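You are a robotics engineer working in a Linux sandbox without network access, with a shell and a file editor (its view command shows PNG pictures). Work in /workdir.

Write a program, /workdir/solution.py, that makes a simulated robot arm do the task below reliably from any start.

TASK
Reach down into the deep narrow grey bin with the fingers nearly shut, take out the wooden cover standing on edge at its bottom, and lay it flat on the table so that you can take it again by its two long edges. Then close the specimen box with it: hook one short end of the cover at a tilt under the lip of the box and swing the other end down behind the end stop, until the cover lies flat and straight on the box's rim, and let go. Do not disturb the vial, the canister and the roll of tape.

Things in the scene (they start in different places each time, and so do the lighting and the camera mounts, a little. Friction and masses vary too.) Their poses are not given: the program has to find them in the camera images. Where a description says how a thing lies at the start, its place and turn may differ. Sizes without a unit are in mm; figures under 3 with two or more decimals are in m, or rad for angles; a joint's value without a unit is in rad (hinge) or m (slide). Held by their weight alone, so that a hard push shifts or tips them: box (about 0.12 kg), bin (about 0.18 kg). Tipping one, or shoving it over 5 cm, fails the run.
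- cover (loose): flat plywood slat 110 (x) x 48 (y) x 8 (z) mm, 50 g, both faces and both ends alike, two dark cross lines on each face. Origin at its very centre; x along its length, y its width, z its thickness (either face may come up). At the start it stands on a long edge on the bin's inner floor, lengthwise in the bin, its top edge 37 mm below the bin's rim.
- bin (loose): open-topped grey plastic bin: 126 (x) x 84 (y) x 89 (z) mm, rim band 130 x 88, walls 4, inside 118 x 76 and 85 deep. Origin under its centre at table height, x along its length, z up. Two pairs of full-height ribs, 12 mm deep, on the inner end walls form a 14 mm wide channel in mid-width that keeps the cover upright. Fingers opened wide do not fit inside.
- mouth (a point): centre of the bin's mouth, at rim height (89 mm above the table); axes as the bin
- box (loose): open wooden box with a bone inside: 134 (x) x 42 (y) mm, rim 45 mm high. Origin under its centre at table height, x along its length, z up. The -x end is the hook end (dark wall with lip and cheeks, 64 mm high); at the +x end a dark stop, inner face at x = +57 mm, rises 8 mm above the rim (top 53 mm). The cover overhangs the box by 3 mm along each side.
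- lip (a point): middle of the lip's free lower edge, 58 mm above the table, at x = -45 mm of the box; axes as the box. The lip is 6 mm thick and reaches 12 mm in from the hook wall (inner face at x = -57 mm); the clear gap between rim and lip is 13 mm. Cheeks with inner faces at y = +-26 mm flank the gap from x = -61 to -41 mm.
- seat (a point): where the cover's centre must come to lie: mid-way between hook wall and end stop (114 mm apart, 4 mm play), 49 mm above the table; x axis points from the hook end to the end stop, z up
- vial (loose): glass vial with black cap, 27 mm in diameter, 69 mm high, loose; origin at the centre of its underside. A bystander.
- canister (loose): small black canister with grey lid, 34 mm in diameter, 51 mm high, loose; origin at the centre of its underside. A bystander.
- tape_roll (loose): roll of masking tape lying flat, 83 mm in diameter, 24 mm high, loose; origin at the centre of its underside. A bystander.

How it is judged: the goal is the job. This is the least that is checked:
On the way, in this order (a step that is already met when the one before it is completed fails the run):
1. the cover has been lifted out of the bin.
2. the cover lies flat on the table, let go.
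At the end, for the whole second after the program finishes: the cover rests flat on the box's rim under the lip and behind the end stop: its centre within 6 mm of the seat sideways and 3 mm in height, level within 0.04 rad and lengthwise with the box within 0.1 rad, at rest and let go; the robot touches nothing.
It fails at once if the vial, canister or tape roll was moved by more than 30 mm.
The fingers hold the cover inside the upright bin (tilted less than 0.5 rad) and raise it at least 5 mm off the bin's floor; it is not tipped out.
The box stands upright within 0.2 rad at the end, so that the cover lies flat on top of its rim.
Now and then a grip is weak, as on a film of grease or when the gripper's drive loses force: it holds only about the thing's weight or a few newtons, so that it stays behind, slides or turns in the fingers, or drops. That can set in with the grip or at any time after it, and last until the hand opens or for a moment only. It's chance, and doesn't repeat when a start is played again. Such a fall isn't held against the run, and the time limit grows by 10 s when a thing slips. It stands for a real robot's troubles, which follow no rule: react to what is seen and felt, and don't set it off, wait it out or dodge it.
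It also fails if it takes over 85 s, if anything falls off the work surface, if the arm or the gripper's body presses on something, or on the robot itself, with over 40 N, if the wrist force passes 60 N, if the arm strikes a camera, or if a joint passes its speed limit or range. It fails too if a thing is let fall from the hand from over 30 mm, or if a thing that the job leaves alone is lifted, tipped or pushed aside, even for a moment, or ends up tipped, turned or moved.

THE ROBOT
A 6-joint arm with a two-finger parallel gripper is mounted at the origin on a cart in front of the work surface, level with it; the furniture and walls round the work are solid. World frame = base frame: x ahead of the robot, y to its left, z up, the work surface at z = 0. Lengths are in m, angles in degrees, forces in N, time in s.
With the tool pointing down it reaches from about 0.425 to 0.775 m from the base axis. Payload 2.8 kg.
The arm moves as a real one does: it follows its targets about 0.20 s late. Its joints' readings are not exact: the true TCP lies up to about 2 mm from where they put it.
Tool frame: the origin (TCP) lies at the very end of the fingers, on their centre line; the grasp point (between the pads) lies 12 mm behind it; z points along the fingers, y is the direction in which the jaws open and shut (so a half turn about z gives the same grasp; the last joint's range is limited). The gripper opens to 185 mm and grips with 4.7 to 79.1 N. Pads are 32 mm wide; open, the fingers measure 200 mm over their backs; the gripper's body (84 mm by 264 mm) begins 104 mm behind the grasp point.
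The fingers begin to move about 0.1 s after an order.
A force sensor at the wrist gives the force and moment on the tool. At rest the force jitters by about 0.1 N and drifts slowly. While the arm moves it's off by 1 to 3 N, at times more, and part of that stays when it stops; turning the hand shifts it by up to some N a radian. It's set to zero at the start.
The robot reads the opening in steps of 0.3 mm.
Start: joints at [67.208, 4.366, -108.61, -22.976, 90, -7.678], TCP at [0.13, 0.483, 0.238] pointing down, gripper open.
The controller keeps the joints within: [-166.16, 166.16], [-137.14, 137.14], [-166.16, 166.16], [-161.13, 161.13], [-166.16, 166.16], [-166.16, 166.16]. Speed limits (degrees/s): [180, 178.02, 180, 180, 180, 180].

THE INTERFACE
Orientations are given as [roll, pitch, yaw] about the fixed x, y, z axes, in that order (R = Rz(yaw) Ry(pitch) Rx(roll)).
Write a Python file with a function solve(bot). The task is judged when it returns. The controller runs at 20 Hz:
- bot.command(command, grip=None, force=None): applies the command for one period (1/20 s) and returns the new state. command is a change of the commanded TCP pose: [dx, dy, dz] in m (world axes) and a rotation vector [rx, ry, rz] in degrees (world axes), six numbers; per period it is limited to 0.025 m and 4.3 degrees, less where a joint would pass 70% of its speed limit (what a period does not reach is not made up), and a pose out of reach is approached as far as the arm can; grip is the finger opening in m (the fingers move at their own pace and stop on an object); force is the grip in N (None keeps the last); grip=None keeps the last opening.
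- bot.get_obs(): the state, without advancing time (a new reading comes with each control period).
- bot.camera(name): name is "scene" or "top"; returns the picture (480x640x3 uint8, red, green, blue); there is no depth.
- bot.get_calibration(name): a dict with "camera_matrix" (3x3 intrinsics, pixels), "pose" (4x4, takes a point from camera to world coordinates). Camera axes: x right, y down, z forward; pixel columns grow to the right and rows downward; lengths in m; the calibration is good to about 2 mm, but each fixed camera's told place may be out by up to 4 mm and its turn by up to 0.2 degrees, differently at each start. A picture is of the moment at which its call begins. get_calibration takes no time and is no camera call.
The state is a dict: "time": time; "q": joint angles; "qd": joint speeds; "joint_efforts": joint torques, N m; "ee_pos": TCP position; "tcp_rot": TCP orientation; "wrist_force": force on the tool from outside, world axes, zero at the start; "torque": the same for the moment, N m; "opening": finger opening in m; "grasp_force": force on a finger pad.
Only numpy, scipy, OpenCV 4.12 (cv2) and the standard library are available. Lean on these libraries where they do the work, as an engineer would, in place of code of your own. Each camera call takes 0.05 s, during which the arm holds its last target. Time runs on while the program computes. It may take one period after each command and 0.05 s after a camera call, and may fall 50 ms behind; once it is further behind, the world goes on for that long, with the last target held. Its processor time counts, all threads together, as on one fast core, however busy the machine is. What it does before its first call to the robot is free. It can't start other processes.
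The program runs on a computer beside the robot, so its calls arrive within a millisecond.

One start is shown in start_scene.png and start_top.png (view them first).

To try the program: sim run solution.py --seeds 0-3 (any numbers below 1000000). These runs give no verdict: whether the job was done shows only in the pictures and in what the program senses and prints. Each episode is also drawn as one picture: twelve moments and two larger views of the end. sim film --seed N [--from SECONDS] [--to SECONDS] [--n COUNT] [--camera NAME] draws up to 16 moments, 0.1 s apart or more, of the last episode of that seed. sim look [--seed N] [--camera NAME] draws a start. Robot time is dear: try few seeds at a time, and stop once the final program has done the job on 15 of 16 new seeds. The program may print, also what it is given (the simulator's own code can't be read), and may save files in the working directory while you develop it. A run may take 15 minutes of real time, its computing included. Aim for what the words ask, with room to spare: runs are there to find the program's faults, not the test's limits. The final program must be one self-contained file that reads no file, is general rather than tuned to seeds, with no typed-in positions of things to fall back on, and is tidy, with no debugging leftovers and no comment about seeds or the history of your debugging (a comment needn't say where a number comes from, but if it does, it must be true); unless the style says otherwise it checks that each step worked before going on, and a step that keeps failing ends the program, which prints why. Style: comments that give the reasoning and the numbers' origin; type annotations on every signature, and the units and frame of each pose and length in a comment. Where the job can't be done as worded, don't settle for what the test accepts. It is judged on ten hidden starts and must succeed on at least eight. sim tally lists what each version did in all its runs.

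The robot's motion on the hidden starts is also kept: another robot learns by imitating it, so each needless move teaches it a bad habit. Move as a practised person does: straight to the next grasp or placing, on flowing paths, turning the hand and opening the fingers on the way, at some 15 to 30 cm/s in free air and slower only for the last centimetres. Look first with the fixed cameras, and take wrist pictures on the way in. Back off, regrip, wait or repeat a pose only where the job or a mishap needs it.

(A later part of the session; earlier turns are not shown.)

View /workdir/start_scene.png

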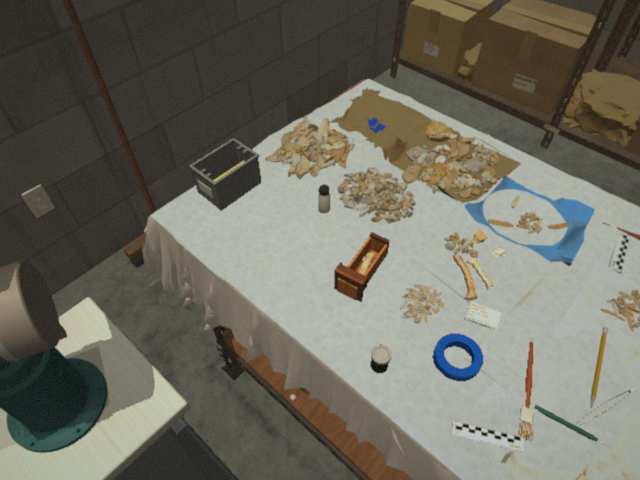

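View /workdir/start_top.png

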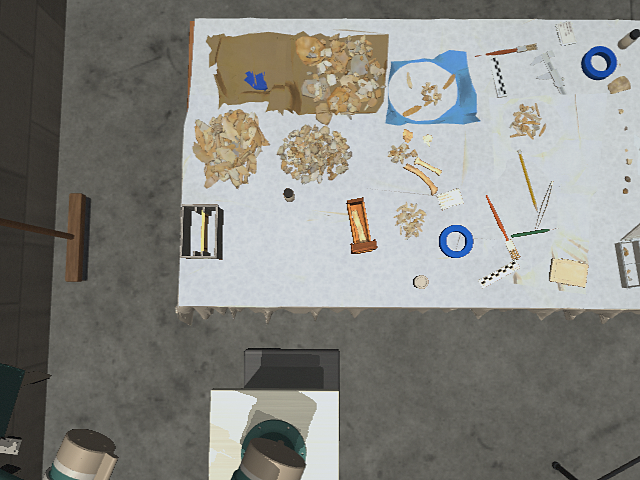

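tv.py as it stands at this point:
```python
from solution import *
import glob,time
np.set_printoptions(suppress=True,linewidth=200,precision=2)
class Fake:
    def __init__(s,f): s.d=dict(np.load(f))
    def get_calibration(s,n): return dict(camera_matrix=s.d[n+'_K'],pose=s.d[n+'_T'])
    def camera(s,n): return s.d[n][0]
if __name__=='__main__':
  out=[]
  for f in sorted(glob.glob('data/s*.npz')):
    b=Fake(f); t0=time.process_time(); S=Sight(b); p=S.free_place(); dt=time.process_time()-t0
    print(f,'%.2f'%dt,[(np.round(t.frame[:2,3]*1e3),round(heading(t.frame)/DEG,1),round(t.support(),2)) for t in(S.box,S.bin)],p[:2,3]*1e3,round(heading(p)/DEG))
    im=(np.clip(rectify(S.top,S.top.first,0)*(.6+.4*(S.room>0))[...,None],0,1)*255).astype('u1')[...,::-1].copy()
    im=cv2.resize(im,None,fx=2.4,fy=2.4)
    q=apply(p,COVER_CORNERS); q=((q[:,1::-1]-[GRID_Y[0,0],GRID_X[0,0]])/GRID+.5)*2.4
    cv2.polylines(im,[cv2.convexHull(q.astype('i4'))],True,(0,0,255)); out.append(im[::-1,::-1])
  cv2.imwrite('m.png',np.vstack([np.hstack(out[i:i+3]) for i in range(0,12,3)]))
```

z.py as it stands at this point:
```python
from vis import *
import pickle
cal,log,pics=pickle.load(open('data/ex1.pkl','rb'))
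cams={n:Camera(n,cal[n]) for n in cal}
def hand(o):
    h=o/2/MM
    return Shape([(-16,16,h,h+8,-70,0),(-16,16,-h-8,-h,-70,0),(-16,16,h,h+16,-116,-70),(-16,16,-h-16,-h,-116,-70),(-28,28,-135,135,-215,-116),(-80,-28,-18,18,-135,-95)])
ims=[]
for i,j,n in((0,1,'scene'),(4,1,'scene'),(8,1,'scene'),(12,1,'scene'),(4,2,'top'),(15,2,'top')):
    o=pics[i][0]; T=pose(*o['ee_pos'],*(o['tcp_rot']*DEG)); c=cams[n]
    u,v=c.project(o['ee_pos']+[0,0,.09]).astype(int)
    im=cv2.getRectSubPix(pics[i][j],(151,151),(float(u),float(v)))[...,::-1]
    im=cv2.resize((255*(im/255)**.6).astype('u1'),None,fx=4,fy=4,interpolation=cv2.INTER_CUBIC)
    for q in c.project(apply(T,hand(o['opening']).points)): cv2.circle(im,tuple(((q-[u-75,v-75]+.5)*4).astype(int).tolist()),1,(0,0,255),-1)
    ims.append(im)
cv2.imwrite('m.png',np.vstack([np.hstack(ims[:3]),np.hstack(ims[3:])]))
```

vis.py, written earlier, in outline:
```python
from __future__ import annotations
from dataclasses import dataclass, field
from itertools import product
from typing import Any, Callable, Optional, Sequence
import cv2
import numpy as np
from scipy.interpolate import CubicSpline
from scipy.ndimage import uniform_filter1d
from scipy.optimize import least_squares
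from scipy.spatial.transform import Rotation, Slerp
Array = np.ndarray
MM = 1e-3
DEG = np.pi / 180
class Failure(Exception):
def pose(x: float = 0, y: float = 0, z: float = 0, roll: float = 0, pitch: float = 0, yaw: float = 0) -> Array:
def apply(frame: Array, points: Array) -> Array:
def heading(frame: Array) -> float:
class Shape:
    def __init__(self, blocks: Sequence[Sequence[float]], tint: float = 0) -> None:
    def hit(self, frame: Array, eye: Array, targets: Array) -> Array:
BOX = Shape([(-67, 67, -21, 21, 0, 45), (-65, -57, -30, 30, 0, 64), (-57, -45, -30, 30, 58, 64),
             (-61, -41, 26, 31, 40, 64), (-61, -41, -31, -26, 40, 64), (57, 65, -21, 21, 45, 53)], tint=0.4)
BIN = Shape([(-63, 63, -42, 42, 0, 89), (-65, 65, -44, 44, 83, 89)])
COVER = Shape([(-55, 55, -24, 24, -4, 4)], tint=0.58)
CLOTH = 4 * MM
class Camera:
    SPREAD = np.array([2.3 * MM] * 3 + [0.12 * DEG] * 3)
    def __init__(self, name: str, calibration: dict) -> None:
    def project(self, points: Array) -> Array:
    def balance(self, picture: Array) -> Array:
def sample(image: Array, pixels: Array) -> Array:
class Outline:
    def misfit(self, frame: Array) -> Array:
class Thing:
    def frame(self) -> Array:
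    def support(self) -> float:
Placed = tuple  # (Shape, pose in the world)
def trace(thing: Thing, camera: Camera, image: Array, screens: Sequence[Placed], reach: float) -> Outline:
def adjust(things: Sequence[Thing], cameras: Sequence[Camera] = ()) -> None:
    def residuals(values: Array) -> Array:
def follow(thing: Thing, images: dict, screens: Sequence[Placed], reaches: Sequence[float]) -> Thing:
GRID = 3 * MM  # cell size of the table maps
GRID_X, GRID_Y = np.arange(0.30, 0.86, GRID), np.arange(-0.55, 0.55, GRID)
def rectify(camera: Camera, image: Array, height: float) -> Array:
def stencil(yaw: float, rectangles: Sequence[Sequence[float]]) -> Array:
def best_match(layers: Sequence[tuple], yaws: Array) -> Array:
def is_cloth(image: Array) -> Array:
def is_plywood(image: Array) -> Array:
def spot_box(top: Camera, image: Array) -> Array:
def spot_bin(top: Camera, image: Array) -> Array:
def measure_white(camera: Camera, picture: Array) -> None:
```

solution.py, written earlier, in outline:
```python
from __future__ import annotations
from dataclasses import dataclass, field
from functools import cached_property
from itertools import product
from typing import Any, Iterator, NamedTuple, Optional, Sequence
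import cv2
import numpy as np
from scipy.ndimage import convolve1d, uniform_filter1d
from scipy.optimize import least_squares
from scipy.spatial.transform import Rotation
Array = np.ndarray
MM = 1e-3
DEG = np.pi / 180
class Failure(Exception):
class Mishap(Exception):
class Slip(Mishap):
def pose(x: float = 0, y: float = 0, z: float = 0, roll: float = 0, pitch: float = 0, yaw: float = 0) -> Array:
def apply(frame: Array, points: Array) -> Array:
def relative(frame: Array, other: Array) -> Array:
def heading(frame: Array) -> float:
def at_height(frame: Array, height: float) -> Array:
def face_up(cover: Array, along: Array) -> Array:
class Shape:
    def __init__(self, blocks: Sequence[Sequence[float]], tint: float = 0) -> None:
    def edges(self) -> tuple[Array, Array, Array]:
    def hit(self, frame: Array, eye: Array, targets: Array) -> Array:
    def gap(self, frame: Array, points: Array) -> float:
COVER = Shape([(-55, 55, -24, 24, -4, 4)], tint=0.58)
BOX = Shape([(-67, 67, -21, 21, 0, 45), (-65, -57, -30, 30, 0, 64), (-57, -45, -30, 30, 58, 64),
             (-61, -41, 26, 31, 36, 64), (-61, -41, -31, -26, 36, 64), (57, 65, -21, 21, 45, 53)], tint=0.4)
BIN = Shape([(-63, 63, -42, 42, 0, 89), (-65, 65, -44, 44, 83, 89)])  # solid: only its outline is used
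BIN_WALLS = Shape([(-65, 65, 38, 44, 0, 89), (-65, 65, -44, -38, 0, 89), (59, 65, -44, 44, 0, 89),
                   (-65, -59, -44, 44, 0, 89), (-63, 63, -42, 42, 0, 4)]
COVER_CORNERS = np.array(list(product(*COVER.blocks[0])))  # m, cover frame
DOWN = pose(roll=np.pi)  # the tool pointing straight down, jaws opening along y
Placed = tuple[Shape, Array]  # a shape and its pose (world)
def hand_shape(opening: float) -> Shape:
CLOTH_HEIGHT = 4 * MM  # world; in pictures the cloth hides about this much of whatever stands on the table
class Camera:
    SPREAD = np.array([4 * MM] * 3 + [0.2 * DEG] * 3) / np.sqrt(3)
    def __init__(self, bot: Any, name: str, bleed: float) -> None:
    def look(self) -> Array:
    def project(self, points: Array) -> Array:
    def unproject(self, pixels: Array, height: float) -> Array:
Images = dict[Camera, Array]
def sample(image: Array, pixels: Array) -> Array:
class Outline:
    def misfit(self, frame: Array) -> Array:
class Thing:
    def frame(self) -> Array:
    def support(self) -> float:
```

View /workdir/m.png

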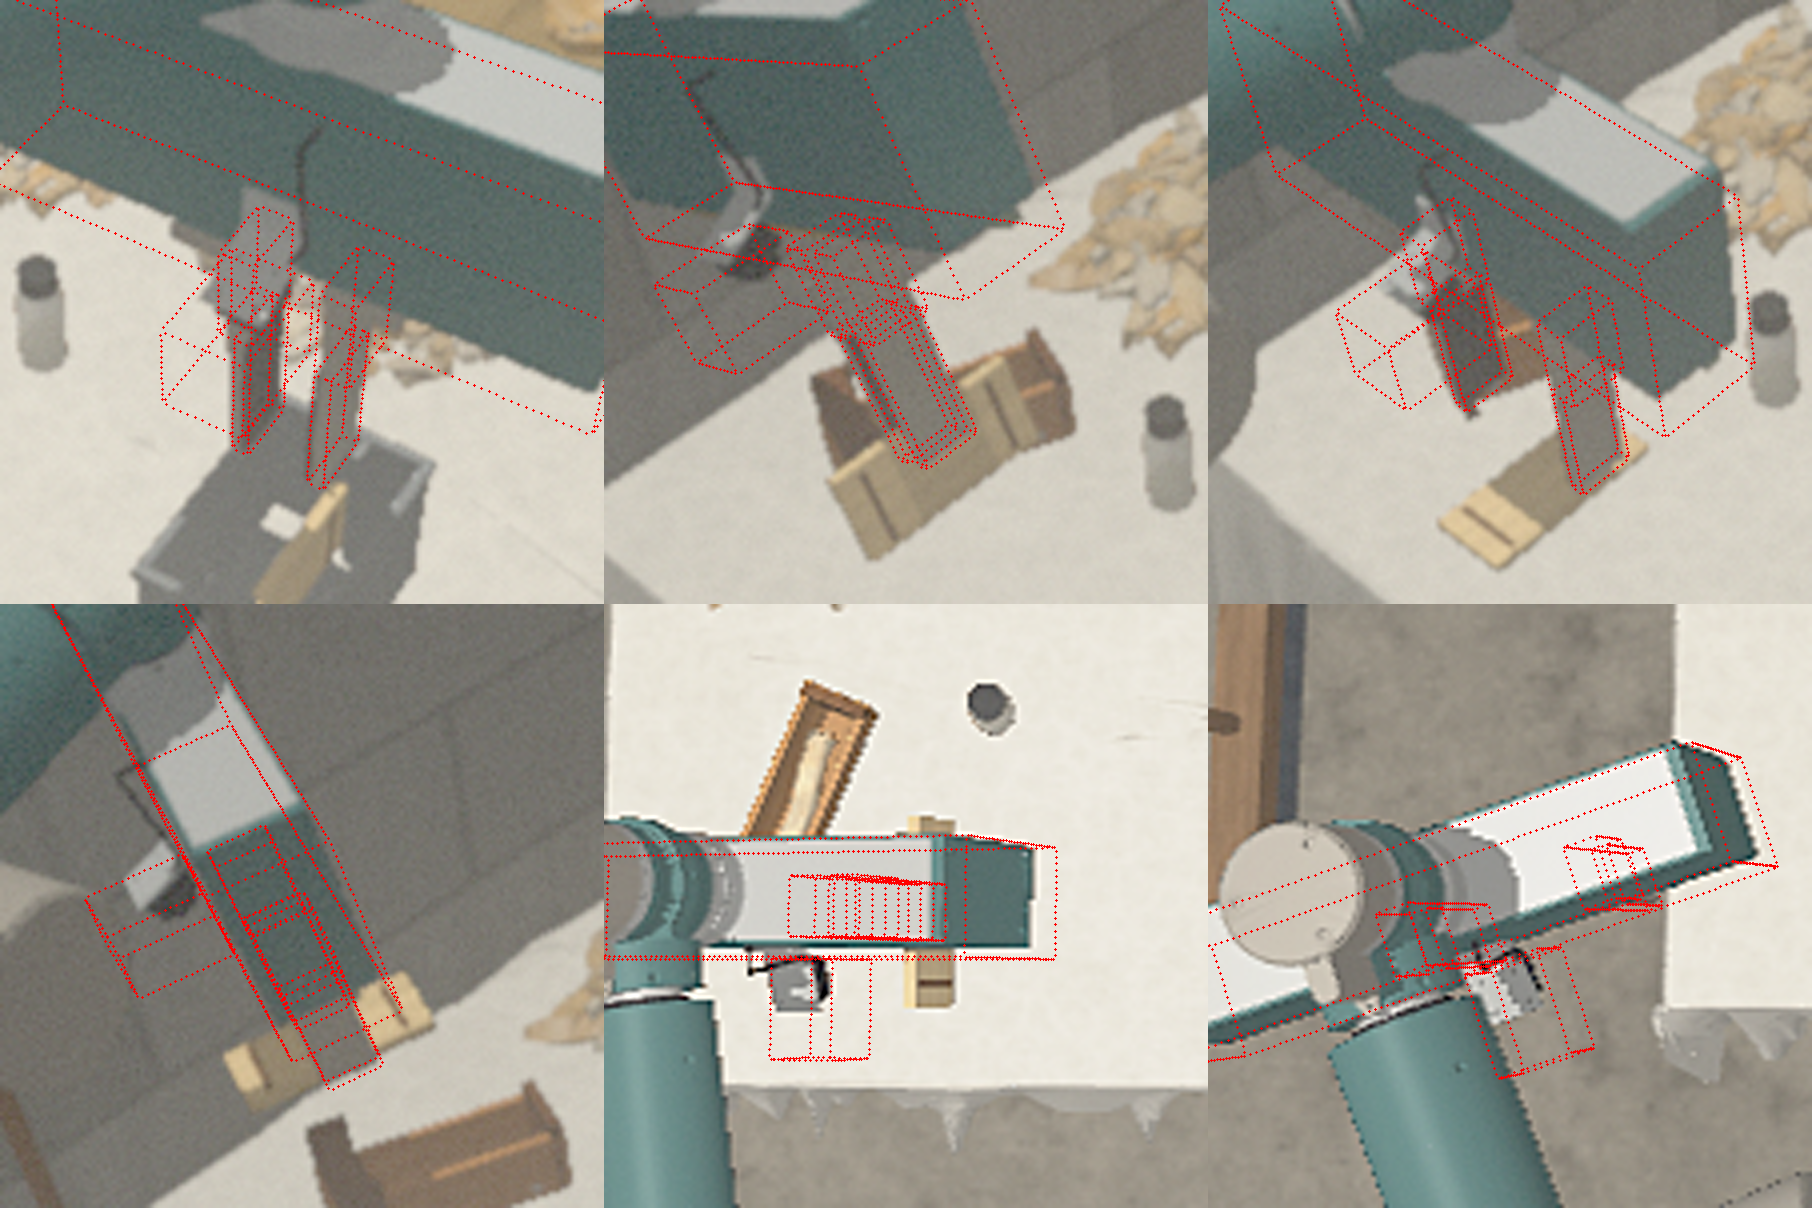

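```bash
cd /workdir; cat > z.py <<'E'
from tv import *
import solution,sys
def bm(layers,yaws):
    sc=np.array([sum(cv2.filter2D(l.astype(np.float32),-1,stencil(y,r)) for l,r in layers) for y in yaws]); m=sc.max(0)
    c=np.unravel_index(m.argmax(),m.shape); far=np.hypot(GRID_X-GRID_X[c],GRID_Y-GRID_Y[c])>.03; c2=np.unravel_index((m*far).argmax(),m.shape)
    t=sc[:,c[0],c[1]].argmax(); flip=sc[(t+len(yaws)//2)%len(yaws)][~far].max()
    print('  best %.2f at %.3f %.3f %.0f | 2nd %.2f at %.3f %.3f | flip %.2f'%(m[c],GRID_X[c],GRID_Y[c],yaws[t]/DEG,m[c2],GRID_X[c2],GRID_Y[c2],flip),end='')
    L.extend([l for l,r in layers])
solution.best_match=bm
out=[]
for f in sorted(glob.glob('data/s*.npz')):
    L=[];c=Camera(Fake(f),'top',0); print(f[-7:],end='');spot_box(c);spot_bin(c);print()
    out.append(np.dstack([L[2]*120+L[3]*255,L[4]*255,L[0]*255]).astype('u1')[::-1,::-1])
cv2.imwrite('m.png',cv2.resize(np.vstack([np.hstack(out[i:i+3]) for i in range(0,12,3)]),None,fx=2.4,fy=2.4,interpolation=0))
E
python3 z.py
```

View /workdir/m.png

```text
000.npz  best 6.62 at 0.536 0.116 -20 | 2nd 5.03 at 0.472 0.100 | flip 6.07  best 7.79 at 0.532 -0.208 7 | 2nd 5.26 at 0.300 -0.500 | flip 4.52
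001.npz  best 6.59 at 0.460 -0.144 20 | 2nd 5.07 at 0.828 -0.168 | flip 5.89  best 7.04 at 0.516 0.196 0 | 2nd 5.00 at 0.400 0.292 | flip 4.70
002.npz  best 6.36 at 0.508 -0.160 0 | 2nd 4.94 at 0.544 -0.108 | flip 5.67  best 6.79 at 0.508 0.116 -22 | 2nd 5.26 at 0.300 -0.500 | flip 4.20
003.npz  best 6.80 at 0.492 0.144 -20 | 2nd 5.03 at 0.512 0.088 | flip 6.09  best 7.74 at 0.484 -0.216 -22 | 2nd 5.26 at 0.300 -0.500 | flip 4.43
004.npz  best 6.70 at 0.448 -0.228 -10 | 2nd 5.00 at 0.828 -0.172 | flip 5.91  best 5.00 at 0.412 0.288 -90 | 2nd 4.98 at 0.544 0.184 | flip 4.00
005.npz  best 6.72 at 0.548 0.124 -20 | 2nd 5.14 at 0.836 -0.168 | flip 6.00  best 7.02 at 0.492 -0.204 -15 | 2nd 5.00 at 0.400 0.288 | flip 4.32
006.npz  best 6.06 at 0.520 0.148 -10 | 2nd 4.70 at 0.460 0.112 | flip 5.27  best 6.19 at 0.536 -0.200 -7 | 2nd 5.26 at 0.300 -0.500 | flip 3.70
007.npz  best 6.49 at 0.460 0.180 10 | 2nd 4.86 at 0.828 -0.168 | flip 5.47  best 5.33 at 0.572 -0.164 -7 | 2nd 5.00 at 0.436 0.288 | flip 3.93
008.npz  best 6.56 at 0.520 -0.168 -10 | 2nd 4.88 at 0.468 -0.200 | flip 5.88  best 6.90 at 0.528 0.192 15 | 2nd 5.26 at 0.300 -0.500 | flip 4.63
009.npz  best 6.42 at 0.540 -0.128 10 | 2nd 4.88 at 0.500 -0.180 | flip 5.57  best 7.12 at 0.504 0.124 22 | 2nd 5.74 at 0.300 0.160 | flip 4.22
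010.npz  best 6.52 at 0.516 0.092 -20 | 2nd 4.99 at 0.456 0.068 | flip 5.83  best 6.57 at 0.564 -0.212 15 | 2nd 5.00 at 0.448 0.288 | flip 4.39
011.npz  best 6.74 at 0.532 0.120 -20 | 2nd 5.30 at 0.836 -0.168 | flip 6.21  best 7.13 at 0.444 -0.172 -22 | 2nd 5.00 at 0.784 0.284 | flip 4.45
012.npz  best 6.37 at 0.528 -0.184 -20 | 2nd 4.84 at 0.580 -0.152 | flip 5.65  best 7.14 at 0.500 0.196 -15 | 2nd 5.00 at 0.524 0.276 | flip 4.84
013.npz  best 6.50 at 0.496 -0.136 -10 | 2nd 4.88 at 0.440 -0.168 | flip 5.72  best 5.55 at 0.548 0.184 -22 | 2nd 5.26 at 0.300 -0.500 | flip 4.60
```

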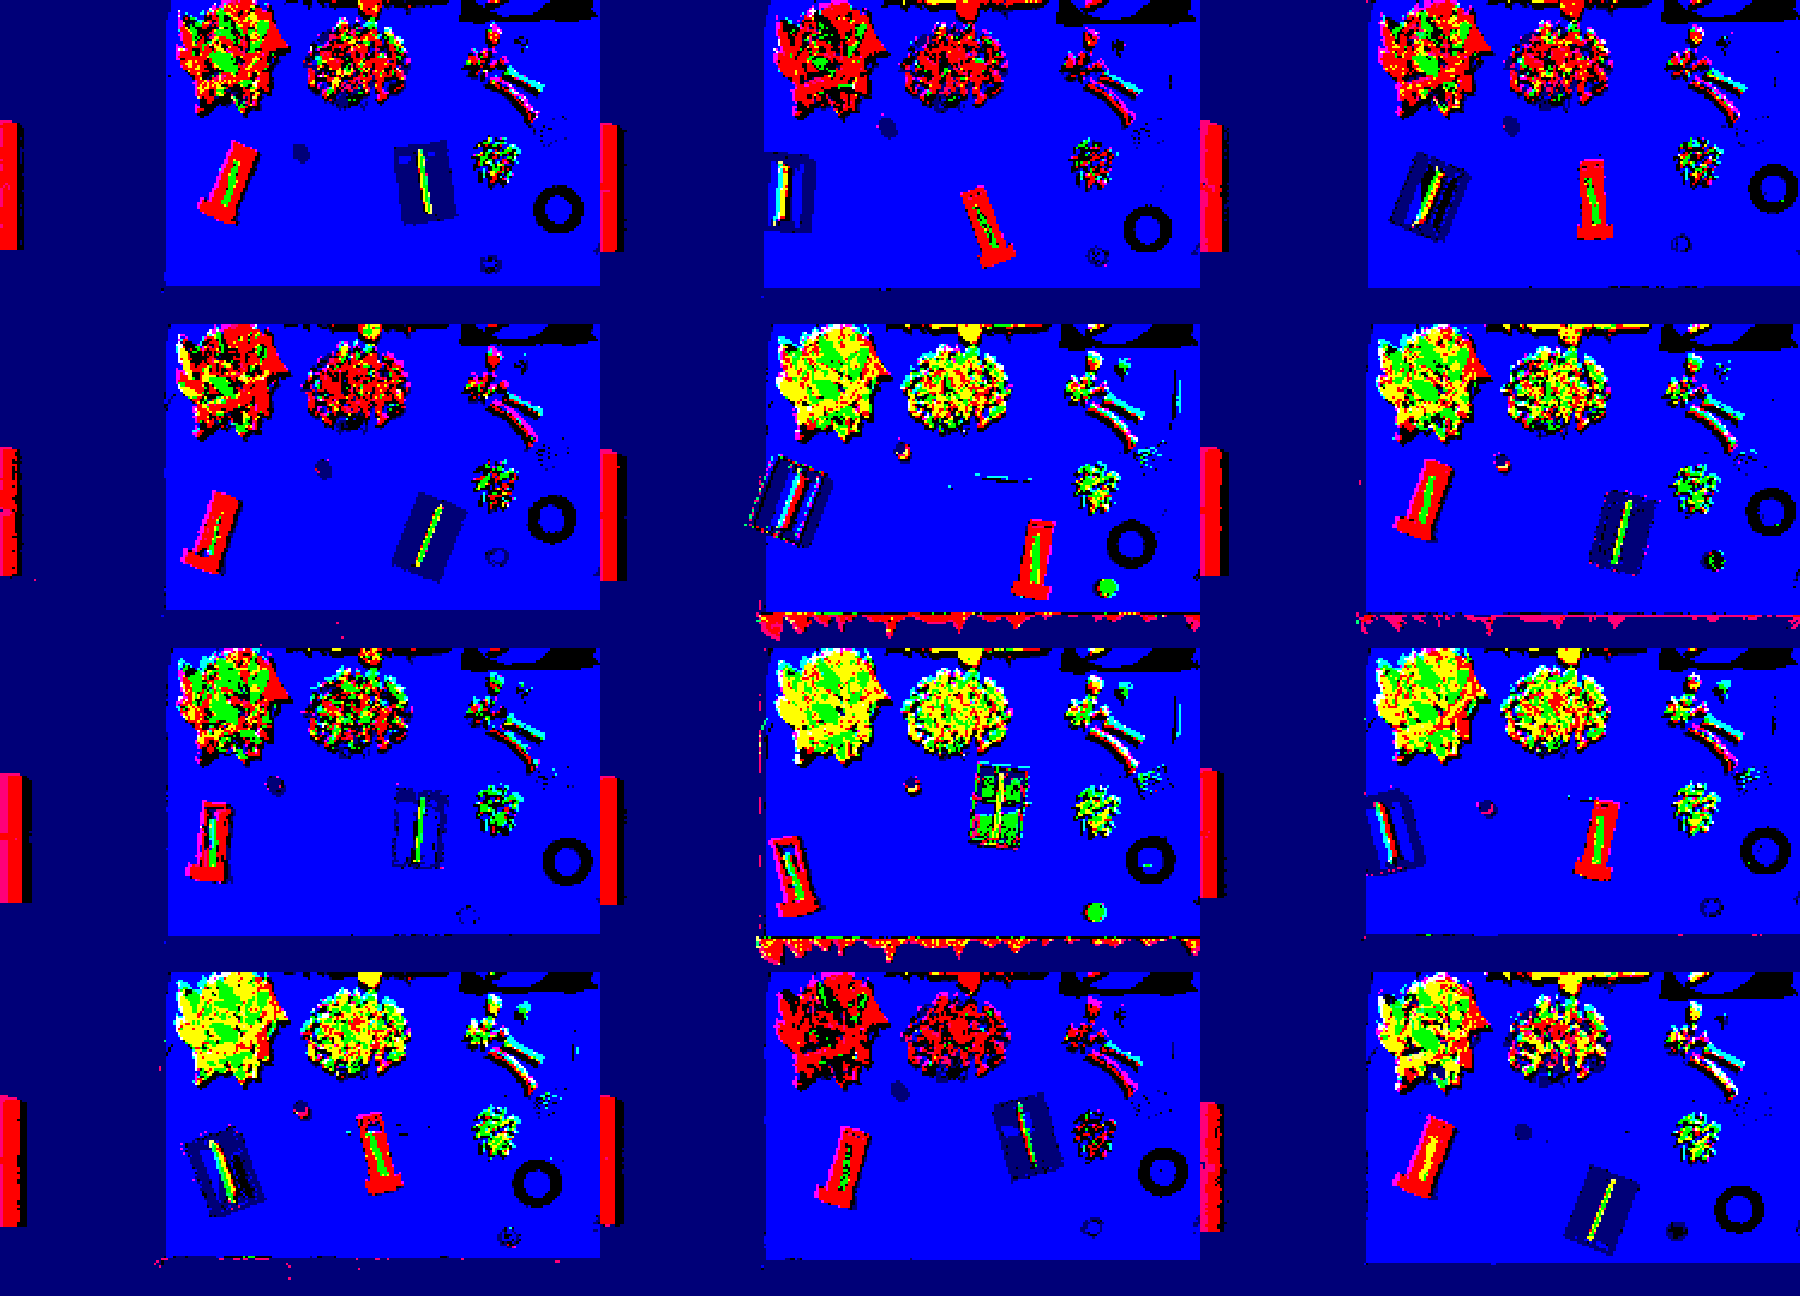

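```bash
cd /workdir; cat > z.py <<'E'
from tv import *
import vis, importlib
for f in sorted(glob.glob('data/s*.npz')):
    d=np.load(f); cams=[vis.Camera(n,dict(camera_matrix=d[n+'_K'],pose=d[n+'_T'])) for n in('top','scene')]
    for c in cams: vis.measure_white(c,d[c.name][0])
    top=cams[0]; im=top.balance(d['top'][0])
    box=vis.follow(vis.Thing(vis.BOX,vis.spot_box(top,im),ON_TABLE),{top:im},[],(4,2)); bn=vis.follow(vis.Thing(vis.BIN,vis.spot_bin(top,im),ON_TABLE),{top:im},[],(4,2))
    raw=d['top'][0].astype('f4')
    def col(fr,xs,ys,z,key=None):
        p=np.array([(x,y,z) for x in xs for y in ys])*MM; c=sample(raw,top.project(apply(fr,p))[None])[0]
        if key is not None: c=c[np.argsort(c[:,0]-c[:,2])[-len(c)//3:]]
        return np.median(c,0).astype(int)
    L=np.arange(-40,40,2.)
    print(f[-7:-4],'cloth',top.white.astype(int),'cover',col(bn.frame,L,np.arange(-7,8,1.),52,1),'binrim',col(bn.frame,L,[-41,41],89),'boxrim',col(box.frame,L,[-19,19],45),'lip',col(box.frame,[-55],L/2,64),'bone',col(box.frame,L/2,[0],10),'scenecloth',cams[1].white.astype(int))
import pickle
cal,log,pics=pickle.load(open('data/ex1.pkl','rb'))
for j,n in((1,'scene'),(2,'top')):
  c=vis.Camera(n,cal[n]); o=pics[10][0]
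  for dx in(-48,-25,-10,48): print(n,dx,sample(pics[10][j],c.project(o['ee_pos']+[dx*MM,0,.004])[None,None]))
E
python3 z.py
```

```text
000 cloth [220 214 195] cover [237 203 136] binrim [134 136 132] boxrim [195 125  69] lip [107  69  43] bone [215 185 139] scenecloth [181 174 157]
001 cloth [214 207 179] cover [229 195 119] binrim [123 121 113] boxrim [176 103  50] lip [95 59 36] bone [191 159 112] scenecloth [186 172 144]
002 cloth [220 214 200] cover [232 193 129] binrim [166 159 160] boxrim [170 111  63] lip [126  78  51] bone [207 178 137] scenecloth [177 172 155]
003 cloth [220 217 197] cover [245 232 153] binrim [141 137 129] boxrim [192 124  64] lip [118  72  44] bone [234 201 146] scenecloth [186 177 158]
004 cloth [205 211 217] cover [228 231 151] binrim [172 165 152] boxrim [208 136  67] lip [112  69  41] bone [225 199 142] scenecloth [182 188 182]
005 cloth [206 212 214] cover [228 233 158] binrim [153 149 147] boxrim [226 153  82] lip [134  81  51] bone [225 218 159] scenecloth [171 174 172]
006 cloth [186 186 187] cover [212 193 141] binrim [147 147 149] boxrim [193 133  82] lip [116  82  63] bone [206 189 147] scenecloth [183 182 180]
007 cloth [205 214 218] cover [229 213 132] binrim [180 174 158] boxrim [219 137  65] lip [137  78  46] bone [225 210 146] scenecloth [181 188 173]
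008 cloth [186 188 188] cover [214 184 123] binrim [123 126 120] boxrim [164 108  57] lip [111  68  41] bone [198 169 128] scenecloth [184 185 173]
009 cloth [210 212 212] cover [232 236 158] binrim [176 169 160] boxrim [208 139  67] lip [126  74  45] bone [225 199 147] scenecloth [186 189 184]
010 cloth [221 213 191] cover [225 185 127] binrim [151 142 137] boxrim [190 125  79] lip [110  79  62] bone [207 175 131] scenecloth [185 172 148]
011 cloth [212 202 186] cover [221 183 120] binrim [107 108 109] boxrim [168 108  57] lip [103  65  41] bone [129 110  83] scenecloth [167 158 142]
012 cloth [211 213 211] cover [234 213 136] binrim [134 140 135] boxrim [184 125  75] lip [101  65  40] bone [215 185 141] scenecloth [159 162 152]
013 cloth [217 213 196] cover [227 185 131] binrim [143 140 139] boxrim [180 127  81] lip [146  98  73] bone [202 176 136] scenecloth [166 160 147]
scene -48 [[[196 164 111]]]
scene -25 [[[160 136  93]]]
scene -10 [[[113  98  72]]]
scene 48 [[[64 68 62]]]
top -48 [[[245 214 141]]]
top -25 [[[225 187 128]]]
top -10 [[[116 115 112]]]
top 48 [[[236 206 138]]]
```

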